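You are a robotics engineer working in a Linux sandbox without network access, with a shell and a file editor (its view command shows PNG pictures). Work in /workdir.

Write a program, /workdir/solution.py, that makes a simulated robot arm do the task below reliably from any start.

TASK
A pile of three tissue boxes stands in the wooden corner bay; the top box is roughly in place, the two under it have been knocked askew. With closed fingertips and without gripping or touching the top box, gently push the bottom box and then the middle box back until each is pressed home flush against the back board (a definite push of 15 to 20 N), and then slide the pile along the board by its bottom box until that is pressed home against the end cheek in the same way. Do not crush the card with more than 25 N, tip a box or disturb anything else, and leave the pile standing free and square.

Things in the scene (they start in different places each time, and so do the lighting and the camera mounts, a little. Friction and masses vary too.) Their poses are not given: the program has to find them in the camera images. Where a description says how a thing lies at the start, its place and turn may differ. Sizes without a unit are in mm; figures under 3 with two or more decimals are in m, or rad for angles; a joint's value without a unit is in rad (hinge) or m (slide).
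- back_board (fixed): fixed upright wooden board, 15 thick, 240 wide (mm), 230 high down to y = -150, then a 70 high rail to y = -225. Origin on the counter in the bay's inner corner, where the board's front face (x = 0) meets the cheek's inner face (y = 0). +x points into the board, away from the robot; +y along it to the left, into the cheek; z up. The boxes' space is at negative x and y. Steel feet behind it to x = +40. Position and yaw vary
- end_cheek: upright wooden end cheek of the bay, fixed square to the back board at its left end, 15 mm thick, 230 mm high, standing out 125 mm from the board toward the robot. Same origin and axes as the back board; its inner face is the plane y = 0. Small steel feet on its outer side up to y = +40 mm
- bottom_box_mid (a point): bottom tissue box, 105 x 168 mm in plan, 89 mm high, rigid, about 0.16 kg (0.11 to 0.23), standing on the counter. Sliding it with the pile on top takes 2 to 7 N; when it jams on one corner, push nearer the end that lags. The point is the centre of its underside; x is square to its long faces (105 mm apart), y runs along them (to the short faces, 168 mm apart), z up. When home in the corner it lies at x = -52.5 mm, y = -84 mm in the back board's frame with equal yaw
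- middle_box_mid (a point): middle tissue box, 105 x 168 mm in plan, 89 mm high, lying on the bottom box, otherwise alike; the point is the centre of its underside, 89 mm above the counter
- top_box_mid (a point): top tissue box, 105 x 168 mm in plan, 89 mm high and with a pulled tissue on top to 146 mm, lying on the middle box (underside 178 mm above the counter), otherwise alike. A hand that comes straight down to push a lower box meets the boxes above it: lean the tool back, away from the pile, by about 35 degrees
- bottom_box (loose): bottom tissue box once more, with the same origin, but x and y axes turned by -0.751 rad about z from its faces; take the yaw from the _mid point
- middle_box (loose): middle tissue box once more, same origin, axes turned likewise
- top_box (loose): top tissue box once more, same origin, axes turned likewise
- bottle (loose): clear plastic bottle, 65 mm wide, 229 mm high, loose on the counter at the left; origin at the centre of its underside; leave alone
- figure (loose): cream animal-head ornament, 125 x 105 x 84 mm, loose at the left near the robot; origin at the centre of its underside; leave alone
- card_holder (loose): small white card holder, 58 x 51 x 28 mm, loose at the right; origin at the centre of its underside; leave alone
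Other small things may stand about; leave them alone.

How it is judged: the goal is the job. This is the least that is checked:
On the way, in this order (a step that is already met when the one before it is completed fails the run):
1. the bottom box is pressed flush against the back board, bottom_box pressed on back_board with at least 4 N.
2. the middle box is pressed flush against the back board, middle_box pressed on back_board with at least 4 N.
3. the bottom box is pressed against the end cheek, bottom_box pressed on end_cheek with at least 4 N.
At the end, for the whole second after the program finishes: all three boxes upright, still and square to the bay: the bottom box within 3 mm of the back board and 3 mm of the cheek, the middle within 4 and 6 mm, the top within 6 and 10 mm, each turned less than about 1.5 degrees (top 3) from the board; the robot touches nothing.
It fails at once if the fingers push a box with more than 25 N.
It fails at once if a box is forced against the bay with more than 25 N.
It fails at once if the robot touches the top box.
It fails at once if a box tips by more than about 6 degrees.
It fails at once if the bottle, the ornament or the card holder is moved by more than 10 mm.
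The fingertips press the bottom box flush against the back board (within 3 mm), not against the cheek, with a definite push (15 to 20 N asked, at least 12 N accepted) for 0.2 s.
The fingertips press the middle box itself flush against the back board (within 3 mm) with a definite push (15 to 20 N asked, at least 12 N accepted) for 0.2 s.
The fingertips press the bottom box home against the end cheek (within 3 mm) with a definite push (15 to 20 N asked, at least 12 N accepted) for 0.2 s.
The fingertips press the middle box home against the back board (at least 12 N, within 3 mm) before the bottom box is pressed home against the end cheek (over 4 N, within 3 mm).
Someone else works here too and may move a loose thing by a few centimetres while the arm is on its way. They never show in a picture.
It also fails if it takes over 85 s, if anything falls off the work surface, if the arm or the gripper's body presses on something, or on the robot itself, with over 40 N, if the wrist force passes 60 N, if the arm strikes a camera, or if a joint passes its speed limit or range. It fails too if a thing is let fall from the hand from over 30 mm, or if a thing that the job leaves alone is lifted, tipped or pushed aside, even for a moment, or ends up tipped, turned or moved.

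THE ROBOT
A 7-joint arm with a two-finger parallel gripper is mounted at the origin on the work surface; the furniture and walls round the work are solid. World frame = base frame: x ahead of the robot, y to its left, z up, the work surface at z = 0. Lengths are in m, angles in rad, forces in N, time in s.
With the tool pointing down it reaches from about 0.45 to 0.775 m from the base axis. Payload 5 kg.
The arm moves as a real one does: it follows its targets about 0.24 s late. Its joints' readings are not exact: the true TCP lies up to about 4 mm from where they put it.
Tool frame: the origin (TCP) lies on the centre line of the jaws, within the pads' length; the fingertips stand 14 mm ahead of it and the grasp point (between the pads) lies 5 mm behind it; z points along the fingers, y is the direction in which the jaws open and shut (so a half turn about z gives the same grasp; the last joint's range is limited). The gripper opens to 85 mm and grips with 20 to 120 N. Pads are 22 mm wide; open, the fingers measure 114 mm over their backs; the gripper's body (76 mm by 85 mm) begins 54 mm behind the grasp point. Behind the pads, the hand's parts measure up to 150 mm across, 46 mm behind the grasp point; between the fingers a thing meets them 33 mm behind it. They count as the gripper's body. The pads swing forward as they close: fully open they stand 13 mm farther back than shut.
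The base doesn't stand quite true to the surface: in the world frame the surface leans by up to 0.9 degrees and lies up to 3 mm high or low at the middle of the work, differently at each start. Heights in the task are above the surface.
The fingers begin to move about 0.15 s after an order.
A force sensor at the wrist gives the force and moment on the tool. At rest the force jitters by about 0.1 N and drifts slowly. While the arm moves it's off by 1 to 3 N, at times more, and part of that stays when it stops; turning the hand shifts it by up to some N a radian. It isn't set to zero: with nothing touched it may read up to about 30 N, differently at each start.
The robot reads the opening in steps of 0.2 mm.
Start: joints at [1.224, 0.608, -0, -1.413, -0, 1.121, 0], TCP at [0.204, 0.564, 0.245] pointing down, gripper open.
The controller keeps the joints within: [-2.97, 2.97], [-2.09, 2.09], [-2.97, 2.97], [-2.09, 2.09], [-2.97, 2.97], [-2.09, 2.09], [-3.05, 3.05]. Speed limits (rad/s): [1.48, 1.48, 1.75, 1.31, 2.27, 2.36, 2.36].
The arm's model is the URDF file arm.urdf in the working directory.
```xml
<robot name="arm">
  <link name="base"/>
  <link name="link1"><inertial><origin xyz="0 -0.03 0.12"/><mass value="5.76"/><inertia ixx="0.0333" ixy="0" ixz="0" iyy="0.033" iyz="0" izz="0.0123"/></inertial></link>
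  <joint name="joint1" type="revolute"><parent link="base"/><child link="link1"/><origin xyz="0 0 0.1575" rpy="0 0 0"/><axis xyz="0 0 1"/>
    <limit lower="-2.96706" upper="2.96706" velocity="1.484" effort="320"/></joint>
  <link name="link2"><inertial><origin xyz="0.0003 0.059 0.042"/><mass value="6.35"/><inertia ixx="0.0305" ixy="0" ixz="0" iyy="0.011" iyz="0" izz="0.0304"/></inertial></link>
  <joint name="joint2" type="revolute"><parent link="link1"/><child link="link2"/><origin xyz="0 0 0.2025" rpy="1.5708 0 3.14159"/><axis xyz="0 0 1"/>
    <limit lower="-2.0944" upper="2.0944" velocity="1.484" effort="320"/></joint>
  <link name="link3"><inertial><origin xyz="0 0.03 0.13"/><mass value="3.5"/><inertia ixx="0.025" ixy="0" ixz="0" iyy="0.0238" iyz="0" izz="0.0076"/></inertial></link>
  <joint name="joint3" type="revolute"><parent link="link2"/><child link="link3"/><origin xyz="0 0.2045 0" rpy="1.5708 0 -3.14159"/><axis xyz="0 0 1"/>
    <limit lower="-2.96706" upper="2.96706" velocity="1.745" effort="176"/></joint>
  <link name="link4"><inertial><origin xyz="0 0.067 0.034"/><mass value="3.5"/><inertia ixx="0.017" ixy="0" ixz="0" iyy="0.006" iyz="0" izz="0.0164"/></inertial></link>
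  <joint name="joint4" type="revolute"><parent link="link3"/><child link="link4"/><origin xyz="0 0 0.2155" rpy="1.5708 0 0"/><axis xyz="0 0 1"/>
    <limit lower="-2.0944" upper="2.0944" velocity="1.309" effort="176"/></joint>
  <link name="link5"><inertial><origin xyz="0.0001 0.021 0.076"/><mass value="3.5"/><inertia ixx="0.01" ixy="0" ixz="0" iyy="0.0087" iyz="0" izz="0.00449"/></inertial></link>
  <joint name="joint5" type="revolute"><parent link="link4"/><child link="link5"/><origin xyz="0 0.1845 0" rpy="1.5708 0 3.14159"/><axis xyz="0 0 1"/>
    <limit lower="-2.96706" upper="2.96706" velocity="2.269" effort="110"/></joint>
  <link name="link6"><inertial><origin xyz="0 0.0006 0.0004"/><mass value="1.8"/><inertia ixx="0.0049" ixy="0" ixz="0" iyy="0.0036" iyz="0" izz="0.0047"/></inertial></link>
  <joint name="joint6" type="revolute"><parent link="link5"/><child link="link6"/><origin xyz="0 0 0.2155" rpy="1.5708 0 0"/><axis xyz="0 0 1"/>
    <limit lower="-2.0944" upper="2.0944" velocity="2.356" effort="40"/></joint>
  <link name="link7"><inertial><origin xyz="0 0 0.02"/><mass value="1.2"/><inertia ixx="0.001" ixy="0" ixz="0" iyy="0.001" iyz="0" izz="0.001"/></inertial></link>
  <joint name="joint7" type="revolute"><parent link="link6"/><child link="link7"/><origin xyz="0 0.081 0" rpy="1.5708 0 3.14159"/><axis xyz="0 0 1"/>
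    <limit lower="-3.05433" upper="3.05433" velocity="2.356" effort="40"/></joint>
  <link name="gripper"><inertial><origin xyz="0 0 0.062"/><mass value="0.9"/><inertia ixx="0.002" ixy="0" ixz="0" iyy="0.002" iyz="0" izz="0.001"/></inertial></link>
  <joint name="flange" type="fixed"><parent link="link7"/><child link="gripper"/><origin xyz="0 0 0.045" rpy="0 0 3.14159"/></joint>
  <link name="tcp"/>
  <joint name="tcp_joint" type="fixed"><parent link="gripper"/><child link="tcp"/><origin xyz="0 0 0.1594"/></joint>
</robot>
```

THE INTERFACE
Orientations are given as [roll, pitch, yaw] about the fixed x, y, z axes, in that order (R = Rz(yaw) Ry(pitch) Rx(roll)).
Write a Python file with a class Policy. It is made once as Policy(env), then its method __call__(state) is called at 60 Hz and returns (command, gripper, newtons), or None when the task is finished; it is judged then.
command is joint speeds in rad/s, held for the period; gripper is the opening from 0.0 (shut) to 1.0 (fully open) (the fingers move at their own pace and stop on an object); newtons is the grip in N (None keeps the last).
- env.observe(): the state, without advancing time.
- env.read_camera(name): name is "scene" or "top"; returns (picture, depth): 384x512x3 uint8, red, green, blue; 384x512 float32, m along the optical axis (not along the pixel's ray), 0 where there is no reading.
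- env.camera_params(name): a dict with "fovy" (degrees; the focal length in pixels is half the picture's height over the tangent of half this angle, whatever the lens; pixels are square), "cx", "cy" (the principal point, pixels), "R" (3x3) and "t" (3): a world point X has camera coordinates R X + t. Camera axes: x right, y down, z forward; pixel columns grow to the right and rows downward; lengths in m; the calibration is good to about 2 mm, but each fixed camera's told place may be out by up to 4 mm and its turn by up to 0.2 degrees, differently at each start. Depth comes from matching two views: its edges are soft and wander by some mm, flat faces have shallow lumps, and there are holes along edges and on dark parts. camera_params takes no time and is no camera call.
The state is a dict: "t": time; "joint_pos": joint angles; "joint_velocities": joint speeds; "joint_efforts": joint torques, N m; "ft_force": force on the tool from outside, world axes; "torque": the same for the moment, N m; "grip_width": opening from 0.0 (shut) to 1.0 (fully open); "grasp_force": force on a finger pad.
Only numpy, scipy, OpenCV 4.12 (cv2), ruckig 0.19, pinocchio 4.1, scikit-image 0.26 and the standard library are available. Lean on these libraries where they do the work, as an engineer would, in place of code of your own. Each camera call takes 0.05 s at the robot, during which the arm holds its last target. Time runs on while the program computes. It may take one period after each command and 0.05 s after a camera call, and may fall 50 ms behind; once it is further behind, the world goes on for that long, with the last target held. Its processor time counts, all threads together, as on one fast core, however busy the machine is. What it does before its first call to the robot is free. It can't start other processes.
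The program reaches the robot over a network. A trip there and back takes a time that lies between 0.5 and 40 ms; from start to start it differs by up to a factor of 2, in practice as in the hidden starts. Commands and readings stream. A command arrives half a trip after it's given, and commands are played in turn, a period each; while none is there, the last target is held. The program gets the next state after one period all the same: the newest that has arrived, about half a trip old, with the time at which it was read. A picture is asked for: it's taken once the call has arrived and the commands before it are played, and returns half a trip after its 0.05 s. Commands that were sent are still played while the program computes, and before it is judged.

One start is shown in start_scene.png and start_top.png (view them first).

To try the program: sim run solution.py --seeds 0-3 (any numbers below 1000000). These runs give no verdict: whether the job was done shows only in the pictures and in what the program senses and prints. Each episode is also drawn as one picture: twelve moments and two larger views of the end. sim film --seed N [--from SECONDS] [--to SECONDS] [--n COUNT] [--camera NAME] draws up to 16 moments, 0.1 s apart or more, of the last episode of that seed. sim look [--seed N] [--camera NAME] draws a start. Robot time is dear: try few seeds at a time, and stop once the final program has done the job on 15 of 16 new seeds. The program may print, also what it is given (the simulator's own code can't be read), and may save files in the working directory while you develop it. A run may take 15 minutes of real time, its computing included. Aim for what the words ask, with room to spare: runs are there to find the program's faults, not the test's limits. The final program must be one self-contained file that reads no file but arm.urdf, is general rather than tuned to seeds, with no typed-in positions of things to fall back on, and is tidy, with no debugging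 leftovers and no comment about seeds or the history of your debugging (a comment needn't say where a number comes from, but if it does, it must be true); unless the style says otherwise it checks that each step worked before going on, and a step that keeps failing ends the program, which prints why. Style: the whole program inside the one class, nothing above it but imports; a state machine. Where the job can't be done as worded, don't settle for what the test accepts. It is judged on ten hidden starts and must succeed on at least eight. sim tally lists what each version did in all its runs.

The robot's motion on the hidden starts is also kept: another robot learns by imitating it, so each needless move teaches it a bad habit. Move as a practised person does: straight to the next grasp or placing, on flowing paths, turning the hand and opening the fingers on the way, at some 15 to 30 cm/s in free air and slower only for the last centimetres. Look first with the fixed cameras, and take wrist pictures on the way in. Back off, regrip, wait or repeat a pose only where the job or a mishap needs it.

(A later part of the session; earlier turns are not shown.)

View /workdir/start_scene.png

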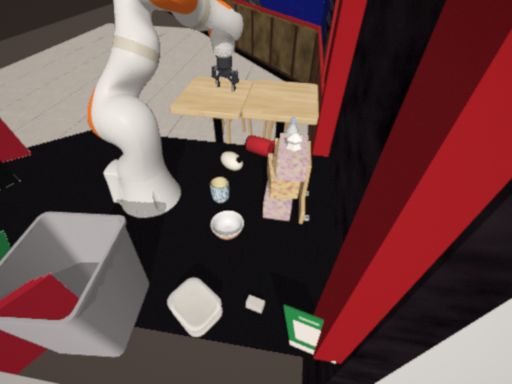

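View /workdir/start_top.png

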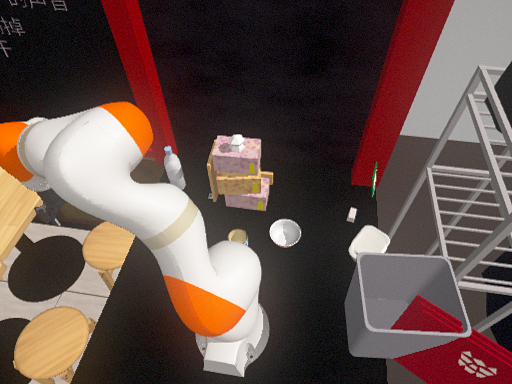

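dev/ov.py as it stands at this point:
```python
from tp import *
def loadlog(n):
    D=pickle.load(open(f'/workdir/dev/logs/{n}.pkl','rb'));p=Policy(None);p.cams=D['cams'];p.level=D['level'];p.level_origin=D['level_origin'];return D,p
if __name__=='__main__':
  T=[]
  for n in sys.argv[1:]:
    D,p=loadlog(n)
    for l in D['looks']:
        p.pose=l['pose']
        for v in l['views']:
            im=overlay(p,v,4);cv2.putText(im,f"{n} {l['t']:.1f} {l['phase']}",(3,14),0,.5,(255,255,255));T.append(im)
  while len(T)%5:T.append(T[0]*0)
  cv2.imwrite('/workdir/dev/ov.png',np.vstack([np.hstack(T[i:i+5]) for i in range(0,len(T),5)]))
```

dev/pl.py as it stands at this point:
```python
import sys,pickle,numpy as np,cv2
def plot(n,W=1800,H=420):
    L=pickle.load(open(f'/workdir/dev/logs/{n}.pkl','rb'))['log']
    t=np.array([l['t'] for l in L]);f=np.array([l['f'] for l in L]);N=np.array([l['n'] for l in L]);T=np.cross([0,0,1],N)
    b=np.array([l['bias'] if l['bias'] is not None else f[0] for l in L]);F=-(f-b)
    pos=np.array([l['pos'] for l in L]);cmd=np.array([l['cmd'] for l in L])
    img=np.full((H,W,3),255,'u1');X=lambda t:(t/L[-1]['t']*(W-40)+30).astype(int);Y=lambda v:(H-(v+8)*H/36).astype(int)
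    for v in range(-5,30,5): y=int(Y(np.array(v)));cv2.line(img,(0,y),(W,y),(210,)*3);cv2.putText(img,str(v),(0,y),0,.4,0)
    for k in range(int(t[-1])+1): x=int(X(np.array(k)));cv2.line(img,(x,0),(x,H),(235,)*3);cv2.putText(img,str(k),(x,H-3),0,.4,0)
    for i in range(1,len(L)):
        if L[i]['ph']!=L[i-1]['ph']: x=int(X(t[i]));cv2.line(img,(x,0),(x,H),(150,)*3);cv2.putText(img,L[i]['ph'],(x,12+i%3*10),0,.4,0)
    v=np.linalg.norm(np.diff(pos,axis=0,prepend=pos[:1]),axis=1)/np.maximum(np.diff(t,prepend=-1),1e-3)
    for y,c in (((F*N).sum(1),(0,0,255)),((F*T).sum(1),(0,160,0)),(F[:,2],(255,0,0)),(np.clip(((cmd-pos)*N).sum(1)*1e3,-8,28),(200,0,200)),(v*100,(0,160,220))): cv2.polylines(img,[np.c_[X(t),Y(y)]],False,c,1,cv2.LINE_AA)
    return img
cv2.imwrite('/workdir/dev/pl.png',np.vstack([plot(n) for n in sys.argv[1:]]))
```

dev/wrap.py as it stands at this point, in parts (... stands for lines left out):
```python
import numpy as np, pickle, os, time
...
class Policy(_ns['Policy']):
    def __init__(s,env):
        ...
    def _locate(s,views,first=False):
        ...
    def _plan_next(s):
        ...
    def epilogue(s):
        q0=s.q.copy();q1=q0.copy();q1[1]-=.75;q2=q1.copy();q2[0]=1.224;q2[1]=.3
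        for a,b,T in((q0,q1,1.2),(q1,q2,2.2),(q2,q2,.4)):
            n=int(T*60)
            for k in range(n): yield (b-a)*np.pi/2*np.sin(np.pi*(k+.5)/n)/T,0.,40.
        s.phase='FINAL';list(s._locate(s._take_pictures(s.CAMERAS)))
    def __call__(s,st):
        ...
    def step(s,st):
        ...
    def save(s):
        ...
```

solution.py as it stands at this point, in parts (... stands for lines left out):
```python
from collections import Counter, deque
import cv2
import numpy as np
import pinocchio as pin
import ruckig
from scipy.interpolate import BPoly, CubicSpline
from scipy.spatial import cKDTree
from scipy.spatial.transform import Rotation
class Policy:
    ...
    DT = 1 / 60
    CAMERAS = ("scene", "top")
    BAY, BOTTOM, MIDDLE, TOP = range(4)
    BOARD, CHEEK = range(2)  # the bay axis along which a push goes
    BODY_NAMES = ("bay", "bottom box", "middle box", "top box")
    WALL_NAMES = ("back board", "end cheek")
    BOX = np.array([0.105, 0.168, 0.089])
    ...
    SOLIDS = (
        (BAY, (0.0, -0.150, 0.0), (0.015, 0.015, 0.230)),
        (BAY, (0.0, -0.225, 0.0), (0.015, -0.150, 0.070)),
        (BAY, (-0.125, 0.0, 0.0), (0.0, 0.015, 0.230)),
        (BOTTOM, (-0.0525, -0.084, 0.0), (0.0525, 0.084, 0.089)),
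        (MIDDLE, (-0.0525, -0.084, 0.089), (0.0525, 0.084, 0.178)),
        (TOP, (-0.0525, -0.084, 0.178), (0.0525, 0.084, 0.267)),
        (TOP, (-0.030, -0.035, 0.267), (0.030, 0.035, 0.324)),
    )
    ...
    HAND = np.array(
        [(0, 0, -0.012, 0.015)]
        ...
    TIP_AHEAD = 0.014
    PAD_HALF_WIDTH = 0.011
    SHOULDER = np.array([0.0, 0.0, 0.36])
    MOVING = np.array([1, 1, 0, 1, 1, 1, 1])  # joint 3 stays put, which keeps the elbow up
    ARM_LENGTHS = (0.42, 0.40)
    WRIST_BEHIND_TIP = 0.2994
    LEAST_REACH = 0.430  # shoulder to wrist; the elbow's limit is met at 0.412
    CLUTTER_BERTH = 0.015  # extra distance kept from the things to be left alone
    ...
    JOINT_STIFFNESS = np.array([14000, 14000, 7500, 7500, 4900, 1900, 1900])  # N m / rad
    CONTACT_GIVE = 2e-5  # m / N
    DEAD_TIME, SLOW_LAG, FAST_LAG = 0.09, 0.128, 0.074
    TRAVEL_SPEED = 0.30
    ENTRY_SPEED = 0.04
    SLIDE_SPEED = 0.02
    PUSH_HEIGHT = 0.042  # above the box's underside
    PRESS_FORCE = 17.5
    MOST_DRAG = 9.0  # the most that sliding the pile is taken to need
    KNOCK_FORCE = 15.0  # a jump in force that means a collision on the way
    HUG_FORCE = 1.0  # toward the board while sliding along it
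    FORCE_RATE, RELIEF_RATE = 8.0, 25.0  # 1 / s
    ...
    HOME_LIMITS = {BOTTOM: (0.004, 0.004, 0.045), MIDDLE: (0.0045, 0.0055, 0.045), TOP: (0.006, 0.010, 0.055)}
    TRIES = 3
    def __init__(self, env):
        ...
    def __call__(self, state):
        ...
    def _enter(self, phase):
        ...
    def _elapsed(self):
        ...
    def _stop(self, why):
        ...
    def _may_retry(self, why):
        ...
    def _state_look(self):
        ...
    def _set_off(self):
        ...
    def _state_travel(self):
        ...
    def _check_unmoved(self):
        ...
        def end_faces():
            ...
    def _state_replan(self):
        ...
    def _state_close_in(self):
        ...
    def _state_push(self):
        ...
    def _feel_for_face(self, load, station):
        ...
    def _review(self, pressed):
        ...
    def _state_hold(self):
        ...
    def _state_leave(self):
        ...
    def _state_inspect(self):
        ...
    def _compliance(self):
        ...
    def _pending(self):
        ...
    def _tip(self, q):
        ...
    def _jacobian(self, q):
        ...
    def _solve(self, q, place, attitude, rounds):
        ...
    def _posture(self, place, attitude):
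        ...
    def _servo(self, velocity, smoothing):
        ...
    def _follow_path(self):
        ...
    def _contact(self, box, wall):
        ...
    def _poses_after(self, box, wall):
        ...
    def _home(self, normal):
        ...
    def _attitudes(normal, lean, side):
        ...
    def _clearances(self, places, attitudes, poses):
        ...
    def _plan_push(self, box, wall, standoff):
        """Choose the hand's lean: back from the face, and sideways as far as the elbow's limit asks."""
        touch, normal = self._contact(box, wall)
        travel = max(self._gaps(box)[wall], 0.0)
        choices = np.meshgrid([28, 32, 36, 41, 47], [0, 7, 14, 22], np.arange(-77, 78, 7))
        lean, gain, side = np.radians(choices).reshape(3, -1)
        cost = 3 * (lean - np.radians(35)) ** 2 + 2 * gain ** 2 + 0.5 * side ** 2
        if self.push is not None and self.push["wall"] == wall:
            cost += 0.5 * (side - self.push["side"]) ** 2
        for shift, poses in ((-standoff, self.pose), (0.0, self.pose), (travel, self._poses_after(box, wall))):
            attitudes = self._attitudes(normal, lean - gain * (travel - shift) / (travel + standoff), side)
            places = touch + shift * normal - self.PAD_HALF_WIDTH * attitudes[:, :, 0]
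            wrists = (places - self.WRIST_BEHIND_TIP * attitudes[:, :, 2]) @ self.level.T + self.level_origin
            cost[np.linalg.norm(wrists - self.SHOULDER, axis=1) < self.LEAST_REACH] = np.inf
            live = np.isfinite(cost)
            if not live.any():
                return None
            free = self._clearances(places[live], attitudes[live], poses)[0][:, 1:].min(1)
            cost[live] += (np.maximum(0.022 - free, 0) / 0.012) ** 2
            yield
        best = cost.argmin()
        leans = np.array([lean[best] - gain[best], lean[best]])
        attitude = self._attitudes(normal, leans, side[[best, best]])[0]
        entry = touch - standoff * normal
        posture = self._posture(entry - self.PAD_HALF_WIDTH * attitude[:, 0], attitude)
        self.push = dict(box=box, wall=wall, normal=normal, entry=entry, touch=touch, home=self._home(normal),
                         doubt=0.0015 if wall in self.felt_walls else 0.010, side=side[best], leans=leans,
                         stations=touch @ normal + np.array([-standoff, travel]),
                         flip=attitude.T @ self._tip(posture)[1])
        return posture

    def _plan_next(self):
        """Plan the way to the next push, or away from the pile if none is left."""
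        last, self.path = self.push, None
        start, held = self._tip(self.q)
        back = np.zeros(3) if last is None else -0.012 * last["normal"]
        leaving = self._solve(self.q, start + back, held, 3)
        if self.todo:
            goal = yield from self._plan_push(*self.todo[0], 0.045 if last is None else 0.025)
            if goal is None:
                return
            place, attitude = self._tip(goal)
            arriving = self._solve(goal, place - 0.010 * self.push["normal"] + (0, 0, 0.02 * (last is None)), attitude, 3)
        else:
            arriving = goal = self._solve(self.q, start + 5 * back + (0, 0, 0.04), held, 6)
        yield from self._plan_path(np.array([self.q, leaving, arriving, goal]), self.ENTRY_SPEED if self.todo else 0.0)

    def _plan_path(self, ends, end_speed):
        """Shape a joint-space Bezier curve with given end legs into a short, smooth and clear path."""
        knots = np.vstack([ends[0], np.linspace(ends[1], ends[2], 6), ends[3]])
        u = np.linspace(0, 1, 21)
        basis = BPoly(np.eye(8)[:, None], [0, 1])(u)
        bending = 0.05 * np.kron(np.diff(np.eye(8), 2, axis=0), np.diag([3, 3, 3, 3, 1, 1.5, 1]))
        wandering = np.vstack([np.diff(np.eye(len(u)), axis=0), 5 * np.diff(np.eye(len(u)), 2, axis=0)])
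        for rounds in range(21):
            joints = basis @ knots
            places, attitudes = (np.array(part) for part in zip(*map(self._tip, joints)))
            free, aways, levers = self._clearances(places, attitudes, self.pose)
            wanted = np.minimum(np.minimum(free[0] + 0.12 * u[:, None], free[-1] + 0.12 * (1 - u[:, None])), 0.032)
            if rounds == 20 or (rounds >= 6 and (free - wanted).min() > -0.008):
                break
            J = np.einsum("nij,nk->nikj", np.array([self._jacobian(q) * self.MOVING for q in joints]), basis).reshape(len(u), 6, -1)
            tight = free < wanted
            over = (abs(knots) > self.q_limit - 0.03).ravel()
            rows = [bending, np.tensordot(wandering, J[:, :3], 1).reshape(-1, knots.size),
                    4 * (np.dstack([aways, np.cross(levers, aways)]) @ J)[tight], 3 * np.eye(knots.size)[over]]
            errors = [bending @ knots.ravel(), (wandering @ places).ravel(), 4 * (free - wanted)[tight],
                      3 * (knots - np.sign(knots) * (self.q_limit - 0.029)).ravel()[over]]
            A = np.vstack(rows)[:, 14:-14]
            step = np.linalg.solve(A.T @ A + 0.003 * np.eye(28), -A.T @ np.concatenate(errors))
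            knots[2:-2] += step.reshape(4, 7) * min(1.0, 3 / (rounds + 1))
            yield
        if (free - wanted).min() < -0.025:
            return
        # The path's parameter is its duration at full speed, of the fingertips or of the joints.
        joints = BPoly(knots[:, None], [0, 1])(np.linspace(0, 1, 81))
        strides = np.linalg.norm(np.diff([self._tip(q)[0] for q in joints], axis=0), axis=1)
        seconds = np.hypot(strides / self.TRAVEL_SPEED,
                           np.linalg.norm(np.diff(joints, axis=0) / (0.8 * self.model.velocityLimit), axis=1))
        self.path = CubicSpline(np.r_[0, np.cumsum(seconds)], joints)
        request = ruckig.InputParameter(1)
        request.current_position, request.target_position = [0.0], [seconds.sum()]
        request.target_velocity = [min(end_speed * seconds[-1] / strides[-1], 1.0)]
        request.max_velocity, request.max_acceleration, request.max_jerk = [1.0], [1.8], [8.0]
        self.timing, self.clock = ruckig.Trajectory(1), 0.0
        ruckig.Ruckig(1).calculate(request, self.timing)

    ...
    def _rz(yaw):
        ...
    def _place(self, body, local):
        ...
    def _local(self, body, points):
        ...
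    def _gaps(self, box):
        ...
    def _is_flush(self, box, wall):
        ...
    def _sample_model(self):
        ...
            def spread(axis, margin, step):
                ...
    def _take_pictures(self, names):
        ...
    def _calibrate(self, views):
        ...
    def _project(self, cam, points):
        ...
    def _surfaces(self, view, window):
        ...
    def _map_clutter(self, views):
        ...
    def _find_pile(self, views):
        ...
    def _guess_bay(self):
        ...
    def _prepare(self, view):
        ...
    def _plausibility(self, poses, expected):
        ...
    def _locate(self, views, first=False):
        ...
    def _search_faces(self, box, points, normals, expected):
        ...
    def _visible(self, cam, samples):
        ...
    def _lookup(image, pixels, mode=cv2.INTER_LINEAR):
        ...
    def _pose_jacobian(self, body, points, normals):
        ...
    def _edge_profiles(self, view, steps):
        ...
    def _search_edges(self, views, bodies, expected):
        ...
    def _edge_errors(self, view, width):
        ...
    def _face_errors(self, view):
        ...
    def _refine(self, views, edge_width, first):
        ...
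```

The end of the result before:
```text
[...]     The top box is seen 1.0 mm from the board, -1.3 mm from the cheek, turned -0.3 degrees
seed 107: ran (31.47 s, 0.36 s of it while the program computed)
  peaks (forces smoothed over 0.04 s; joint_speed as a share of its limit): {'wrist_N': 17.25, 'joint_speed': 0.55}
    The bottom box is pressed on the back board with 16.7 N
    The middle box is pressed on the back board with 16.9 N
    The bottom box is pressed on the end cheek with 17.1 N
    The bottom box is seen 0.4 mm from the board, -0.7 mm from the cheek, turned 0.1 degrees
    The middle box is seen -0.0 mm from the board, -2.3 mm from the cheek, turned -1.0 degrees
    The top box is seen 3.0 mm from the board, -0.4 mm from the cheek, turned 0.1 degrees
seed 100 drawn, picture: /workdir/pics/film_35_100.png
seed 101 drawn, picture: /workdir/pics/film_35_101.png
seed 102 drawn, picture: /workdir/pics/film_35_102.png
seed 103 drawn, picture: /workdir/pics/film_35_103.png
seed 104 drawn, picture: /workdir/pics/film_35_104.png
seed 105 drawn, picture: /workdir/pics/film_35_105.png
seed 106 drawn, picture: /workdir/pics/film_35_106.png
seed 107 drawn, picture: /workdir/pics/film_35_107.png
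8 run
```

```bash
cd /workdir; sed -i 's/q2\[0\]=1.224;q2\[1\]=.3/q2[0]=1.6;q2[1]=.3/; s/(q1,q2,2.2)/(q1,q2,2.8)/' dev/wrap.py; sim run dev/wrap.py --seeds 103,107 | grep -v -E "printed|The |drawn" | tee /tmp/o; cd dev; python3 ov.py $(grep -m1 log /tmp/o | awk '{print $2}')
```

View /workdir/dev/ov.png

```text
seed 103: ran (34.16 s, 0.44 s of it while the program computed)
  peaks (forces smoothed over 0.04 s; joint_speed as a share of its limit): {'wrist_N': 17.36, 'joint_speed': 0.8}
     0.00 look     [30.8 64.7  3.7] [27.3 17.1  5.2] [0.8 1.8 0.4] [166 128  98 137] [690.  111.5   0.8]
     4.19 close_in [30.3 65.5  3.9] [27.8 16.8  5. ] [ 0.4  2.  -0. ] [88 53 59 66] 
    10.67 hold     [ 1.7 67.5  0.1] [ 3.1 17.7  1.2] [ 0.2  3.7 -0.1] [153  48  28  86] 
            press 1 0 n 16.9 tot 17.0 peak 17.2 homeerr -0.5 [ 19.  41. -35.]
    16.36 hold     [ 0.9 67.5 -0.6] [ 3.3 19.7 -0.8] [ 0.1  5.8 -0.1] [132  53  42  74] 
            press 2 0 n 17.1 tot 17.1 peak 17.1 homeerr 0.1 [ 34.  41. -56.]
    26.23 hold     [ 0.9 -0.4 -0. ] [ 2.8 -1.  -2. ] [ 0.4 -0.9  0.1] [174  28  43  91] 
            press 1 1 n 16.9 tot 17.0 peak 17.1 homeerr 0.6 [47. 47. 28.]
    28.04 inspect  [ 1.7 -0.2 -0.4] [ 2.9 -1.1 -1.8] [ 0.3 -0.6 -0.1] [172  25  46 103] 
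    28.04 FINAL    [ 0.6 -0.2 -0.3] [ 2.1 -0.8 -1.9] [ 0.6 -0.4 -0. ] [198  78  68 150] 
    log 179725
seed 107: ran (35.63 s, 0.28 s of it while the program computed)
  peaks (forces smoothed over 0.04 s; joint_speed as a share of its limit): {'wrist_N': 17.26, 'joint_speed': 0.77}
     0.00 look     [35.1 66.  10.3] [35.9 12.7 -5.3] [1.2 6.2 0.2] [156 125 154 161] [669.6 178.7  -1.3]
     3.48 close_in [33.6 65.7  9.8] [36.5 12.6 -4.7] [1.  7.3 0. ] [73 54 64 75] 
    10.12 hold     [ 0.6 75.6  0.1] [ 7.2 20.1 -4.9] [ 0.9 11.2  0.9] [ 76 109 123 172] 
            press 1 0 n 16.9 tot 16.9 peak 17.0 homeerr 1.3 [25. 47. 49.]
    16.20 hold     [ 1.  75.7  0.4] [ 1.3 15.8  0.1] [2.  8.6 1.3] [ 89 123  88 161] 
            press 2 0 n 17.1 tot 17.1 peak 17.2 homeerr 0.1 [34. 41. 49.]
    27.68 hold     [ 0.7 -0.4  0.4] [ 0.3 -2.1 -0.8] [ 3.  -0.5  0. ] [134  35  22 119] 
            press 1 1 n 17.0 tot 17.1 peak 17.1 homeerr 0.8 [47. 47. 21.]
    29.52 inspect  [ 0.8 -0.6  0.4] [ 0.  -1.9 -0.9] [ 3.  -0.3 -0.1] [138  43  30 127] 
    29.52 FINAL    [ 1.2 -0.2 -0. ] [ 0.1 -1.3 -0.5] [ 3.  -0.7  0.1] [170 116  67 161] 
    log 179742
2 run
```

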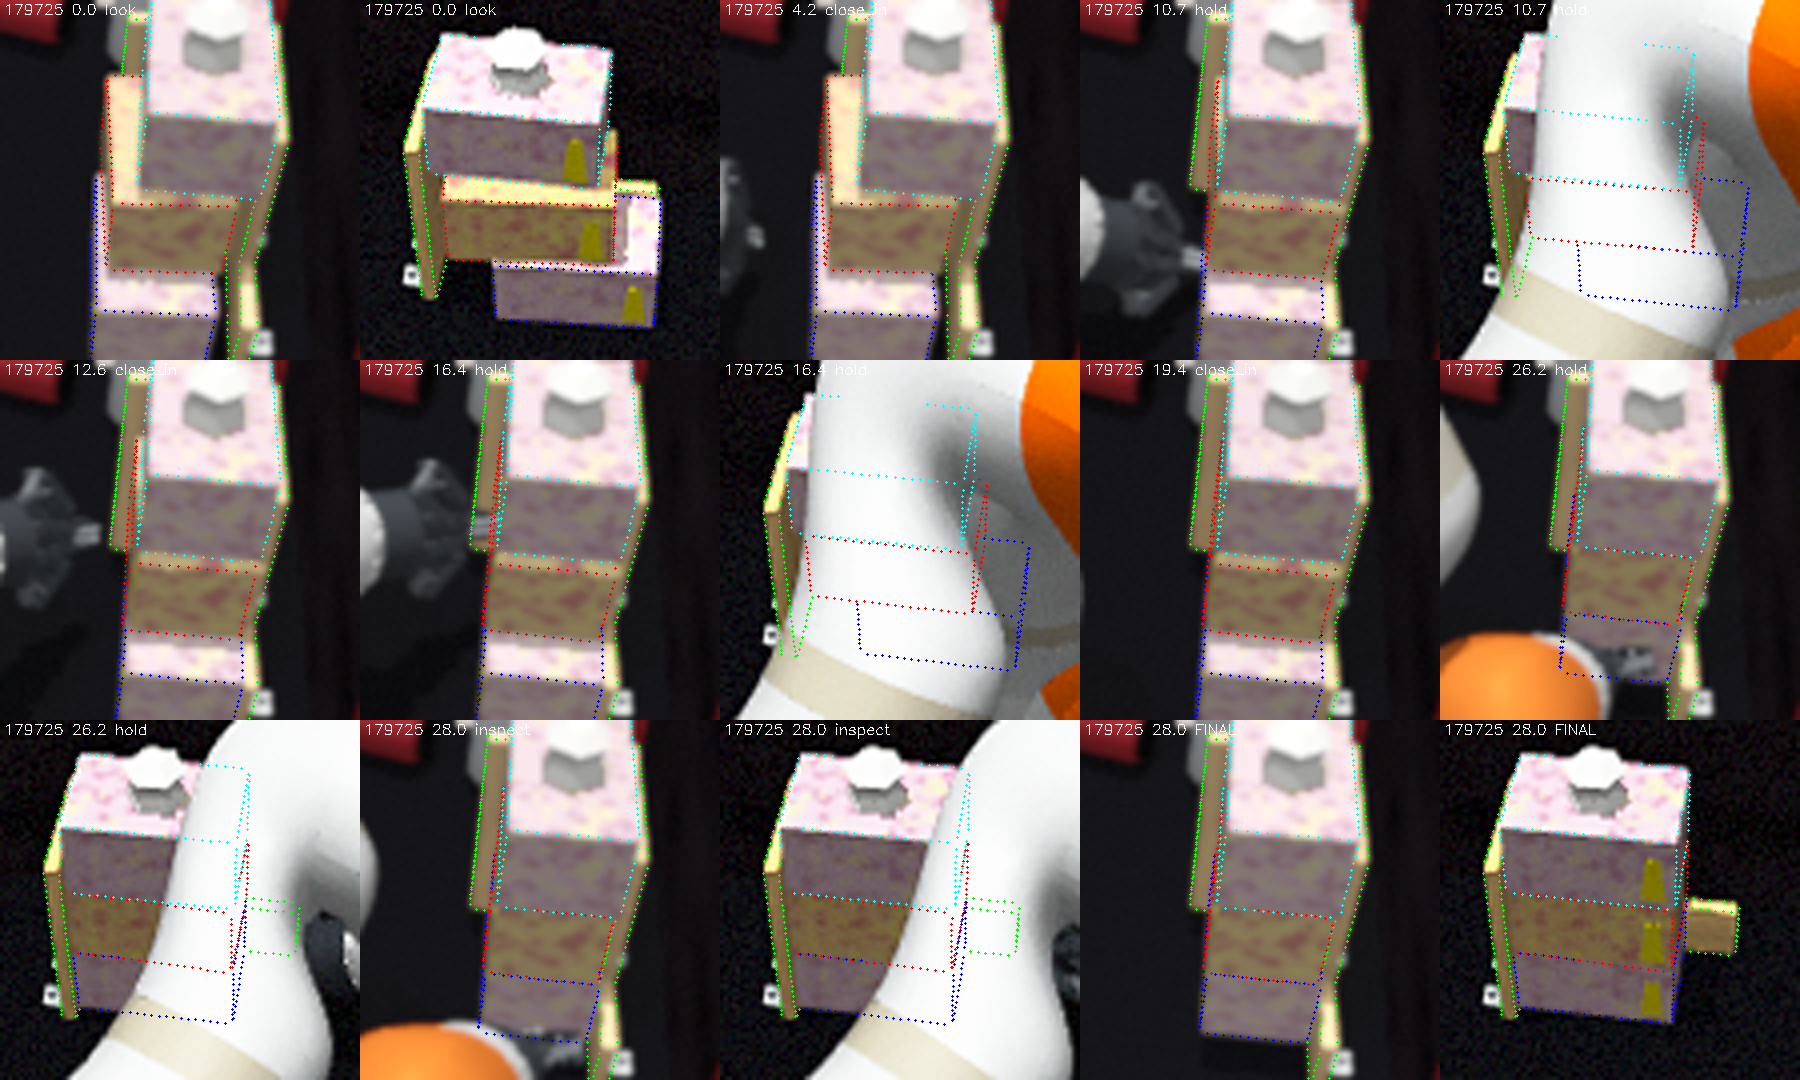

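```bash
cd /workdir/dev; cat > z.py <<'E'
from ov import *
T=[]
for n,k in (('179725',-1),('179742',2)):
    D,p=loadlog(n);l=D['looks'][k];p.pose=l['pose'];print(rep(p));r=[]
    for v in l['views']:
        c=p._project(p.cams[v['name']],p._place(0,[(-.08,-.13,.13)]))[0][0].astype(int)-35
        r.append(cv2.resize(v['picture'][c[1]:c[1]+70,c[0]:c[0]+70,::-1],None,fx=10,fy=10,interpolation=cv2.INTER_LANCZOS4))
    T.append(np.hstack(r))
cv2.imwrite('/workdir/dev/z.png',np.vstack(T))
E
python3 z.py
```

View /workdir/dev/z.png

```text
[ 0.6 -0.2 -0.3] [ 2.1 -0.8 -1.9] [ 0.6 -0.4 -0. ]
[ 0.6 75.6  0.1] [ 7.2 20.1 -4.9] [ 0.9 11.2  0.9]
```

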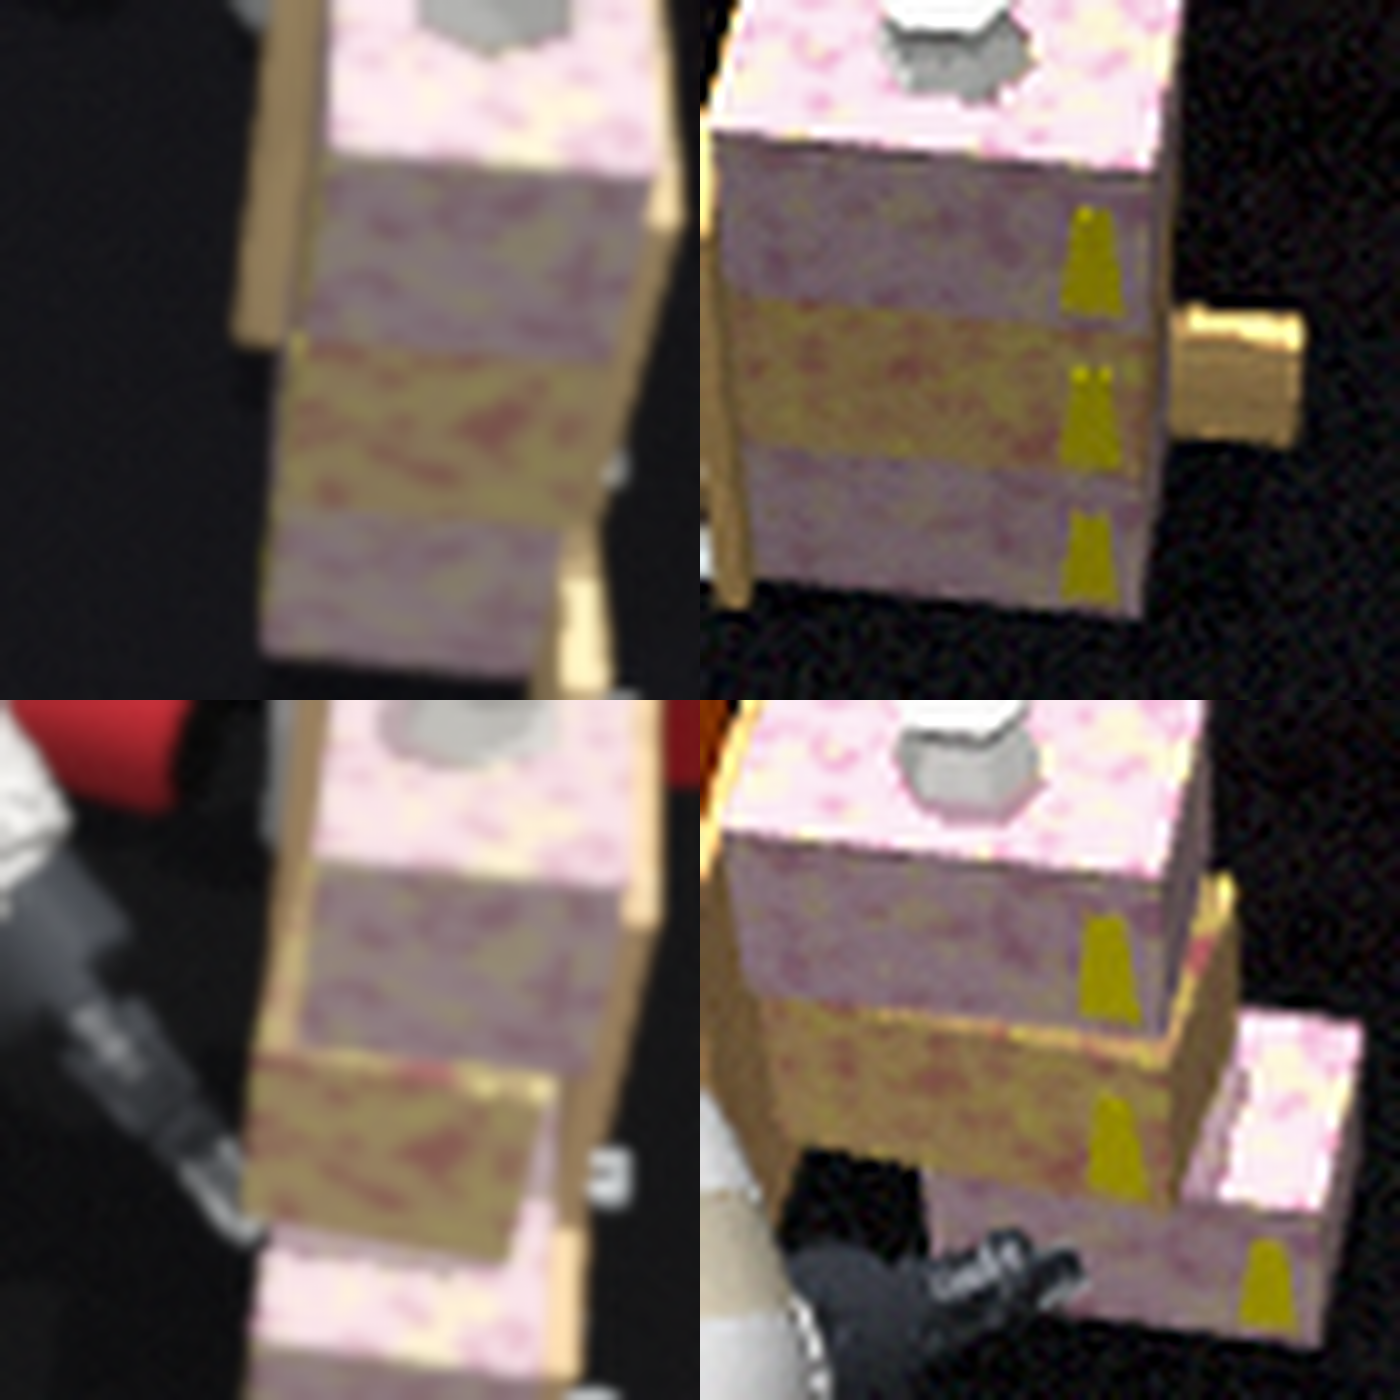

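```bash
cd /workdir; python3 - <<'E'
import ast
s=o=open('solution.py').read()
def rep(a,b):
    global s
    assert s.count(a)==1,(s.count(a),a)
    s=s.replace(a,b)
rep('''self._solve(goal, place - 0.010 * self.push["normal"] + (0, 0, 0.02 * (last is None)), attitude, 3)''','''self._solve(goal, place - 0.010 * self.push["normal"] + (0, 0, 0.02 * (last is None)),
                                   attitude, 3)''')
rep('''np.array([self._jacobian(q) * self.MOVING for q in joints]), basis).reshape''','''np.array([self._jacobian(q) * self.MOVING for q in joints]),
                          basis).reshape''')
rep("            wanted = np.minimum(","            # The clearance asked for tapers toward the ends, where the hand must be near a box.\n            wanted = np.minimum(")
rep("            rows = [bending,","            # Gauss-Newton on the inner knots: joint bending, fingertip detours, clearance, joint limits.\n            rows = [bending,")
rep("        choices = np.meshgrid(","        # Degrees: the lean at the press, how much of it is gained on the way in, and the swing sideways.\n        choices = np.meshgrid(")
assert ast.dump(ast.parse(s))==ast.dump(ast.parse(o));open('solution.py','w').write(s)
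E
sim run solution.py --seeds 108-115 | grep -v -E "printed|drawn"; ls pics | tail -3
```

```text
seed 108: ran (30.44 s, 0.54 s of it while the program computed)
  peaks (forces smoothed over 0.04 s; joint_speed as a share of its limit): {'wrist_N': 17.6, 'joint_speed': 0.54}
    The bottom box is pressed on the back board with 16.9 N
    The middle box is pressed on the back board with 17.1 N
    The bottom box is pressed on the end cheek with 17.1 N
    The bottom box is seen 1.6 mm from the board, -0.4 mm from the cheek, turned 0.5 degrees
    The middle box is seen 1.5 mm from the board, -2.0 mm from the cheek, turned -0.8 degrees
    The top box is seen 2.2 mm from the board, -0.7 mm from the cheek, turned -0.2 degrees
seed 109: ran (29.55 s, 0.29 s of it while the program computed)
  peaks (forces smoothed over 0.04 s; joint_speed as a share of its limit): {'wrist_N': 17.33, 'joint_speed': 0.54}
    The bottom box is pressed on the back board with 17.1 N
    The middle box is pressed on the back board with 17.0 N
    The bottom box is pressed on the end cheek with 17.0 N
    The bottom box is seen 1.4 mm from the board, -1.2 mm from the cheek, turned -0.1 degrees
    The middle box is seen 1.7 mm from the board, -0.7 mm from the cheek, turned 0.2 degrees
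    The top box is seen 2.2 mm from the board, -1.0 mm from the cheek, turned 0.6 degrees
seed 110: ran (30.17 s, 0.49 s of it while the program computed)
  peaks (forces smoothed over 0.04 s; joint_speed as a share of its limit): {'wrist_N': 17.44, 'joint_speed': 0.58}
    The bottom box is pressed on the back board with 17.0 N
    The middle box is pressed on the back board with 17.2 N
    The bottom box is pressed on the end cheek with 17.0 N
    The bottom box is seen 1.2 mm from the board, -0.7 mm from the cheek, turned 0.9 degrees
    The middle box is seen 1.5 mm from the board, -0.6 mm from the cheek, turned 0.2 degrees
    The top box is seen 2.1 mm from the board, -0.5 mm from the cheek, turned -0.0 degrees
seed 111: ran (29.94 s, 0.29 s of it while the program computed)
  peaks (forces smoothed over 0.04 s; joint_speed as a share of its limit): {'wrist_N': 17.53, 'joint_speed': 0.54}
    The bottom box is pressed on the back board with 16.8 N
    The middle box is pressed on the back board with 17.4 N
    The bottom box is pressed on the end cheek with 17.2 N
    The bottom box is seen 1.9 mm from the board, -1.0 mm from the cheek, turned 0.9 degrees
    The middle box is seen 2.1 mm from the board, -1.3 mm from the cheek, turned 0.1 degrees
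    The top box is seen 2.2 mm from the board, -1.3 mm from the cheek, turned 0.1 degrees
seed 112: ran (29.7 s, 0.12 s of it while the program computed)
  peaks (forces smoothed over 0.04 s; joint_speed as a share of its limit): {'wrist_N': 17.56, 'joint_speed': 0.54}
    The bottom box is pressed on the back board with 17.1 N
    The middle box is pressed on the back board with 17.2 N
    The bottom box is pressed on the end cheek with 17.1 N
    The bottom box is seen 1.5 mm from the board, -1.2 mm from the cheek, turned 1.0 degrees
    The middle box is seen 1.1 mm from the board, -1.8 mm from the cheek, turned 0.0 degrees
    The top box is seen 0.3 mm from the board, -1.0 mm from the cheek, turned 0.2 degrees
seed 113: ran (29.23 s, 0.31 s of it while the program computed)
  peaks (forces smoothed over 0.04 s; joint_speed as a share of its limit): {'wrist_N': 17.29, 'joint_speed': 0.55}
    The bottom box is pressed on the back board with 16.9 N
    The middle box is pressed on the back board with 17.2 N
    The bottom box is pressed on the end cheek with 17.0 N
    The bottom box is seen -0.3 mm from the board, -1.7 mm from the cheek, turned -0.3 degrees
    The middle box is seen 0.0 mm from the board, -2.1 mm from the cheek, turned -0.8 degrees
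    The top box is seen 0.8 mm from the board, -1.2 mm from the cheek, turned -0.7 degrees
seed 114: ran (34.63 s, 0.23 s of it while the program computed)
  peaks (forces smoothed over 0.04 s; joint_speed as a share of its limit): {'wrist_N': 17.39, 'joint_speed': 0.56}
    The bottom box is pressed on the back board with 17.1 N
    The middle box is pressed on the back board with 17.2 N
    The bottom box is pressed on the end cheek with 17.1 N
    The bottom box is seen 1.9 mm from the board, -1.6 mm from the cheek, turned 1.4 degrees
    The middle box is seen 3.5 mm from the board, -7.4 mm from the cheek, turned 1.4 degrees
    The top box is seen 2.7 mm from the board, -4.2 mm from the cheek, turned 0.5 degrees
seed 115: ran (30.24 s, 0.24 s of it while the program computed)
  peaks (forces smoothed over 0.04 s; joint_speed as a share of its limit): {'wrist_N': 17.26, 'joint_speed': 0.55}
    The bottom box is pressed on the back board with 16.7 N
    The middle box is pressed on the back board with 17.1 N
    The bottom box is pressed on the end cheek with 17.0 N
    The bottom box is seen 0.2 mm from the board, -3.0 mm from the cheek, turned 0.4 degrees
    The middle box is seen -0.4 mm from the board, -2.7 mm from the cheek, turned -0.9 degrees
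    The top box is seen 1.1 mm from the board, -0.9 mm from the cheek, turned -0.1 degrees
8 run
film_45_114.png
film_45_115.png
film_9_0.png
```

```bash
cd /workdir; sim run dev/wrap.py --seeds 114 | grep -v -E "printed|The |drawn" | tee /tmp/o; cd dev; N=$(grep -m1 log /tmp/o | awk '{print $2}'); python3 ov.py $N; python3 pl.py $N
```

View /workdir/dev/ov.png

View /workdir/dev/pl.png

View /workdir/pics/film_45_114.png

```text
seed 114: ran (39.31 s, 0.36 s of it while the program computed)
  peaks (forces smoothed over 0.04 s; joint_speed as a share of its limit): {'wrist_N': 17.39, 'joint_speed': 0.82}
     0.00 look     [35.6 50.5  2.5] [25.5 12.1 -9. ] [ 2.9 -0.9 -0.6] [171  96  87  96] [685.9  76.2  -2.3]
     3.86 close_in [32.7 47.5  0.5] [26.2 14.6 -7.5] [ 2.8  1.3 -0.2] [82 53 52 61] 
    15.43 hold     [ 3.4 51.3  2.1] [ 8.  20.8 -2.5] [2.  7.3 1.3] [100  74  76 145] 
            press 1 0 n 17.1 tot 17.1 peak 17.3 homeerr 10.1 [19. 41. 49.]
    21.28 hold     [ 2.2 51.   1.4] [ 3.1 17.9  1.5] [2.3 4.7 1.6] [110  92  68 136] 
            press 2 0 n 17.1 tot 17.2 peak 17.3 homeerr -0.2 [34. 41. 63.]
    31.35 hold     [ 0.2 -1.6  2.5] [ 3.  -6.1  1.1] [ 2.6 -4.   0.6] [152  18  40 101] 
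            press 1 1 n 17.1 tot 17.1 peak 17.3 homeerr 1.6 [47. 47. 28.]
    33.17 inspect  [ 1.9 -1.6  1.4] [ 3.5 -7.4  1.4] [ 2.7 -4.2  0.5] [154  20  44 114] 
    33.17 FINAL    [ 2.4 -2.8  1.2] [ 3.4 -3.1  1.5] [ 2.6 -2.3  0.6] [177  53  73 145] 
    log 182110
1 run
```

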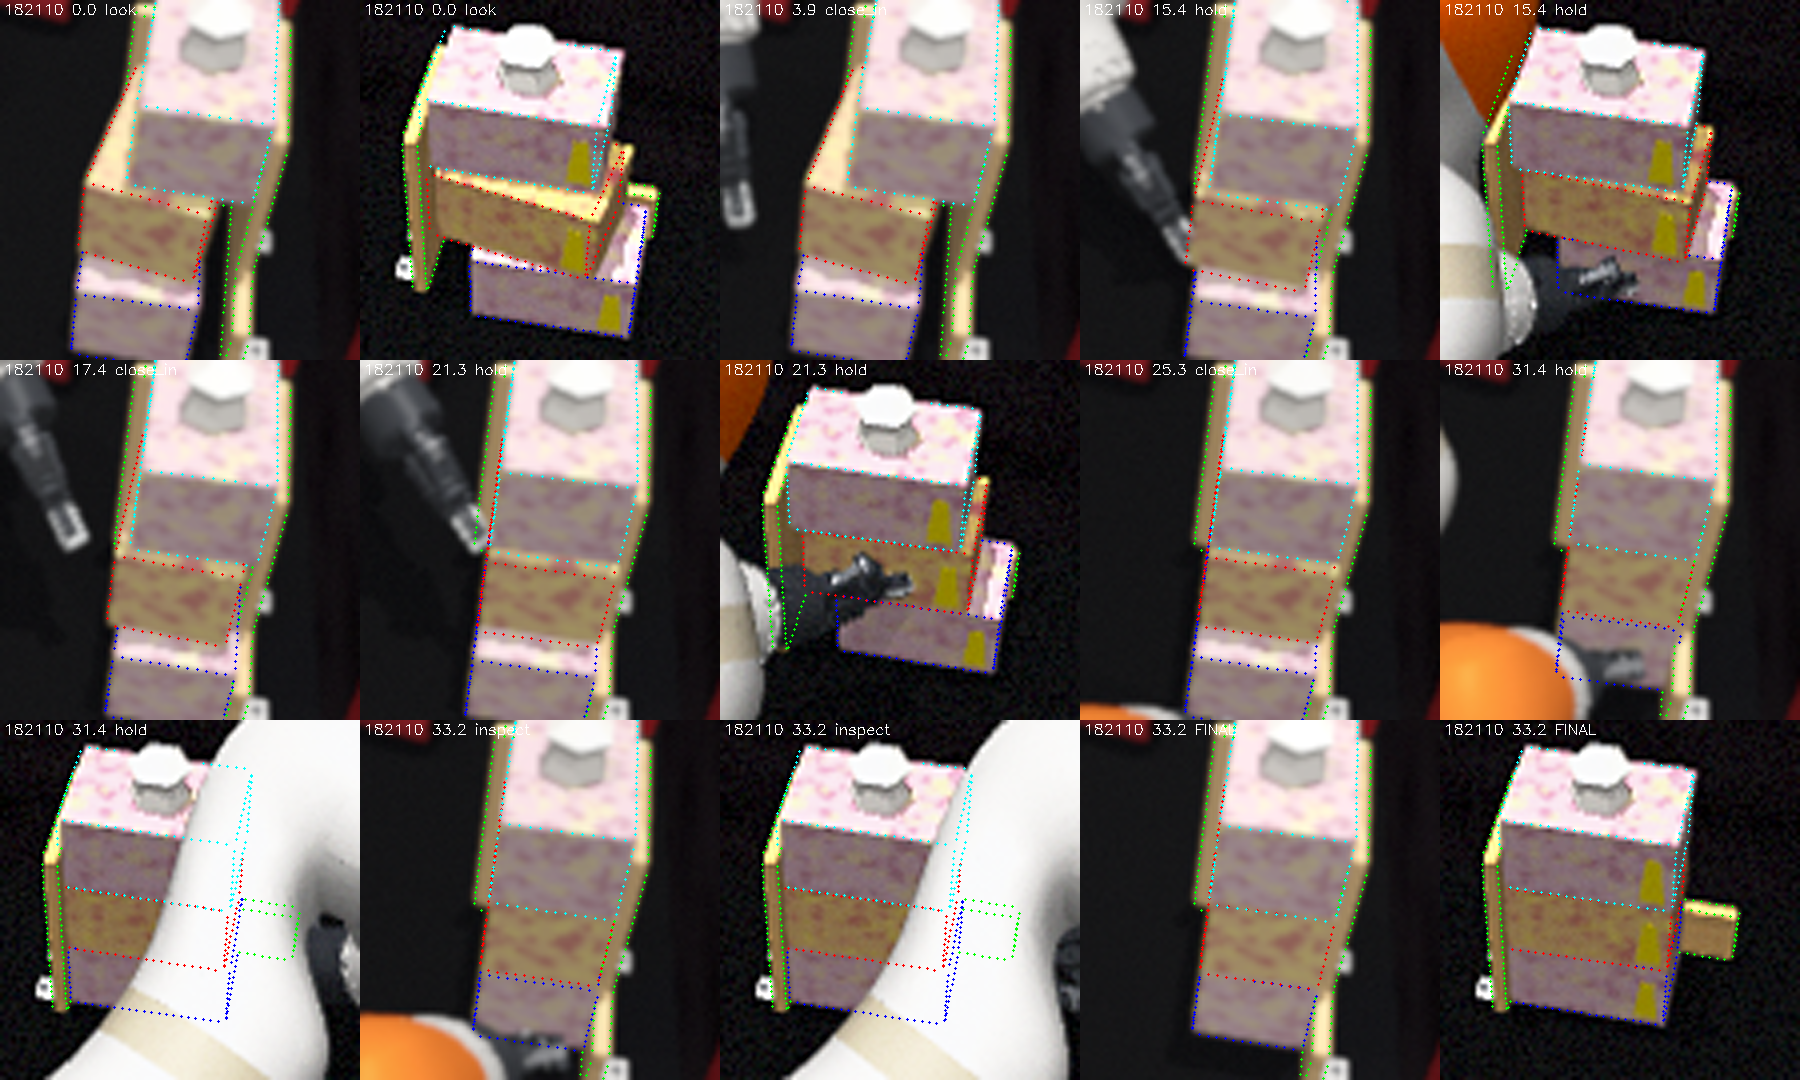

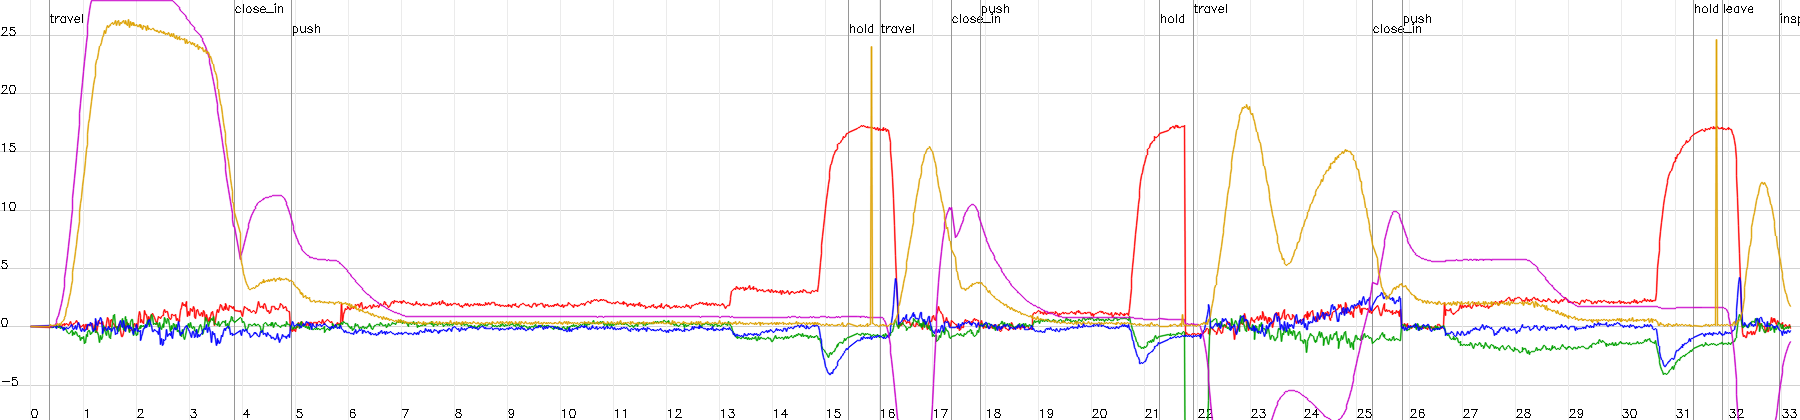

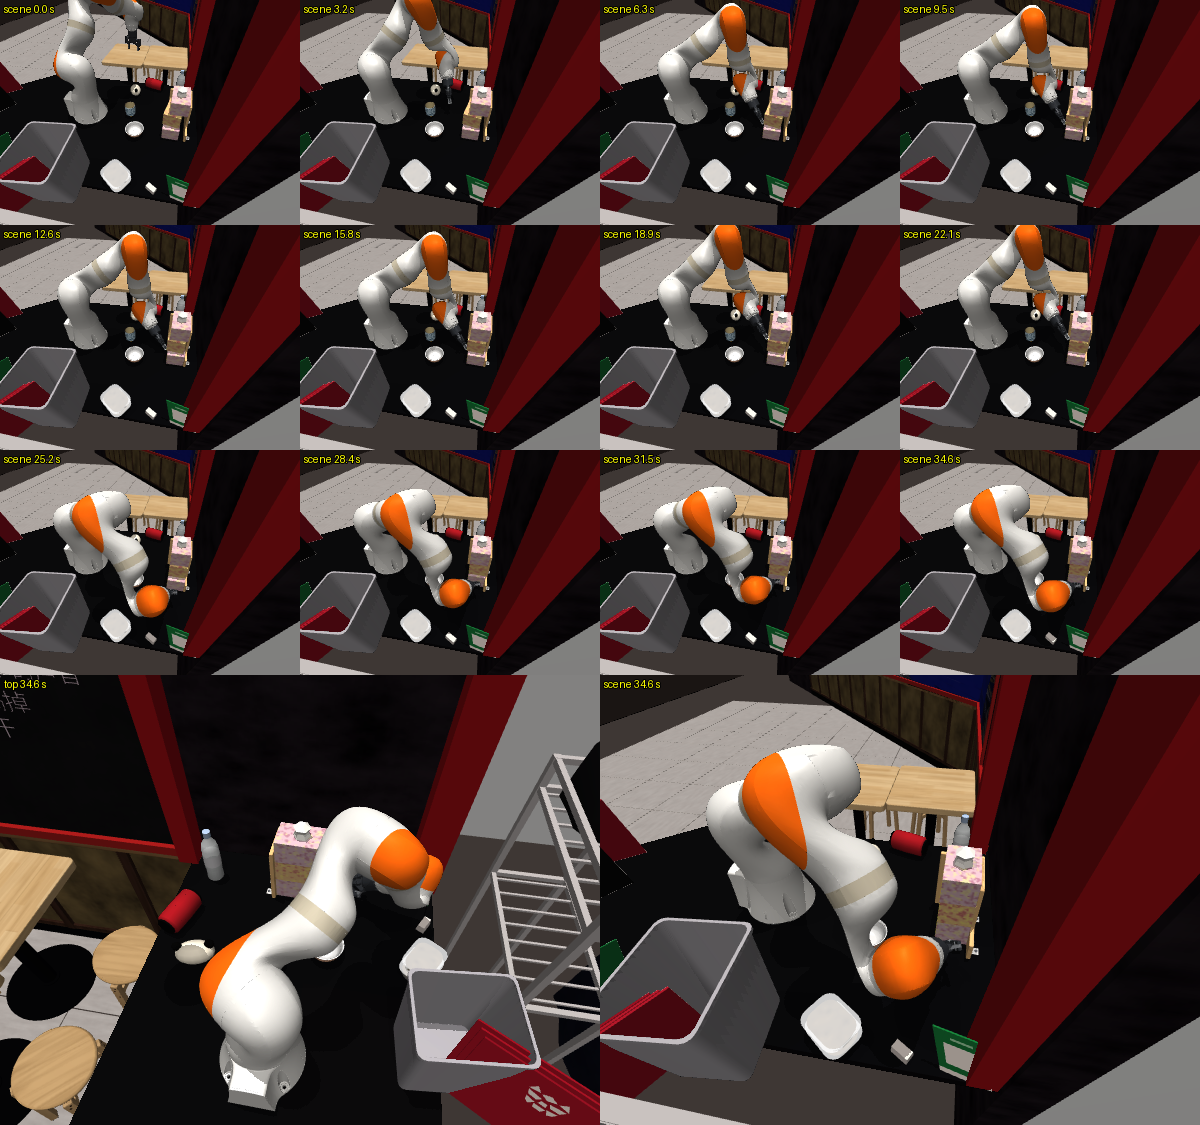

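```bash
cd /workdir; sim tally | tail -25; grep -n -i -E "seed|debug|dbg|assert|open\(" solution.py; wc -l solution.py; rm -rf __pycache__
```

```text
version 1, dev/grab.py: 8 runs, on seeds 0-7; peak wrist force 0 N, highest fall 0 mm, largest shift of a thing to be left alone 0 mm
version 2, dev/wrap.py: 1 runs, on seeds 0; peak wrist force 24 N, highest fall 0 mm, largest shift of a thing to be left alone 0 mm
version 3, dev/wrap.py: 4 runs, on seeds 0-3; peak wrist force 17 N, highest fall 0 mm, largest shift of a thing to be left alone 0 mm
version 4, dev/wrap.py: 4 runs, on seeds 1,3-5; peak wrist force 18 N, highest fall 0 mm, largest shift of a thing to be left alone 0 mm
version 5, dev/wrap.py: 8 runs, on seeds 10-17; peak wrist force 17 N, highest fall 0 mm, largest shift of a thing to be left alone 0 mm
version 6, dev/inject.py: 2 runs, on seeds 20-21; peak wrist force 18 N, highest fall 0 mm, largest shift of a thing to be left alone 0 mm
version 7, solution.py: 8 runs, on seeds 100-107; peak wrist force 18 N, highest fall 0 mm, largest shift of a thing to be left alone 0 mm
version 8, dev/wrap.py: 3 runs, on seeds 103,107,114; peak wrist force 17 N, highest fall 0 mm, largest shift of a thing to be left alone 0 mm
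version 9, solution.py as it stands: 8 runs, on seeds 108-115; peak wrist force 18 N, highest fall 0 mm, largest shift of a thing to be left alone 0 mm
842 solution.py
```

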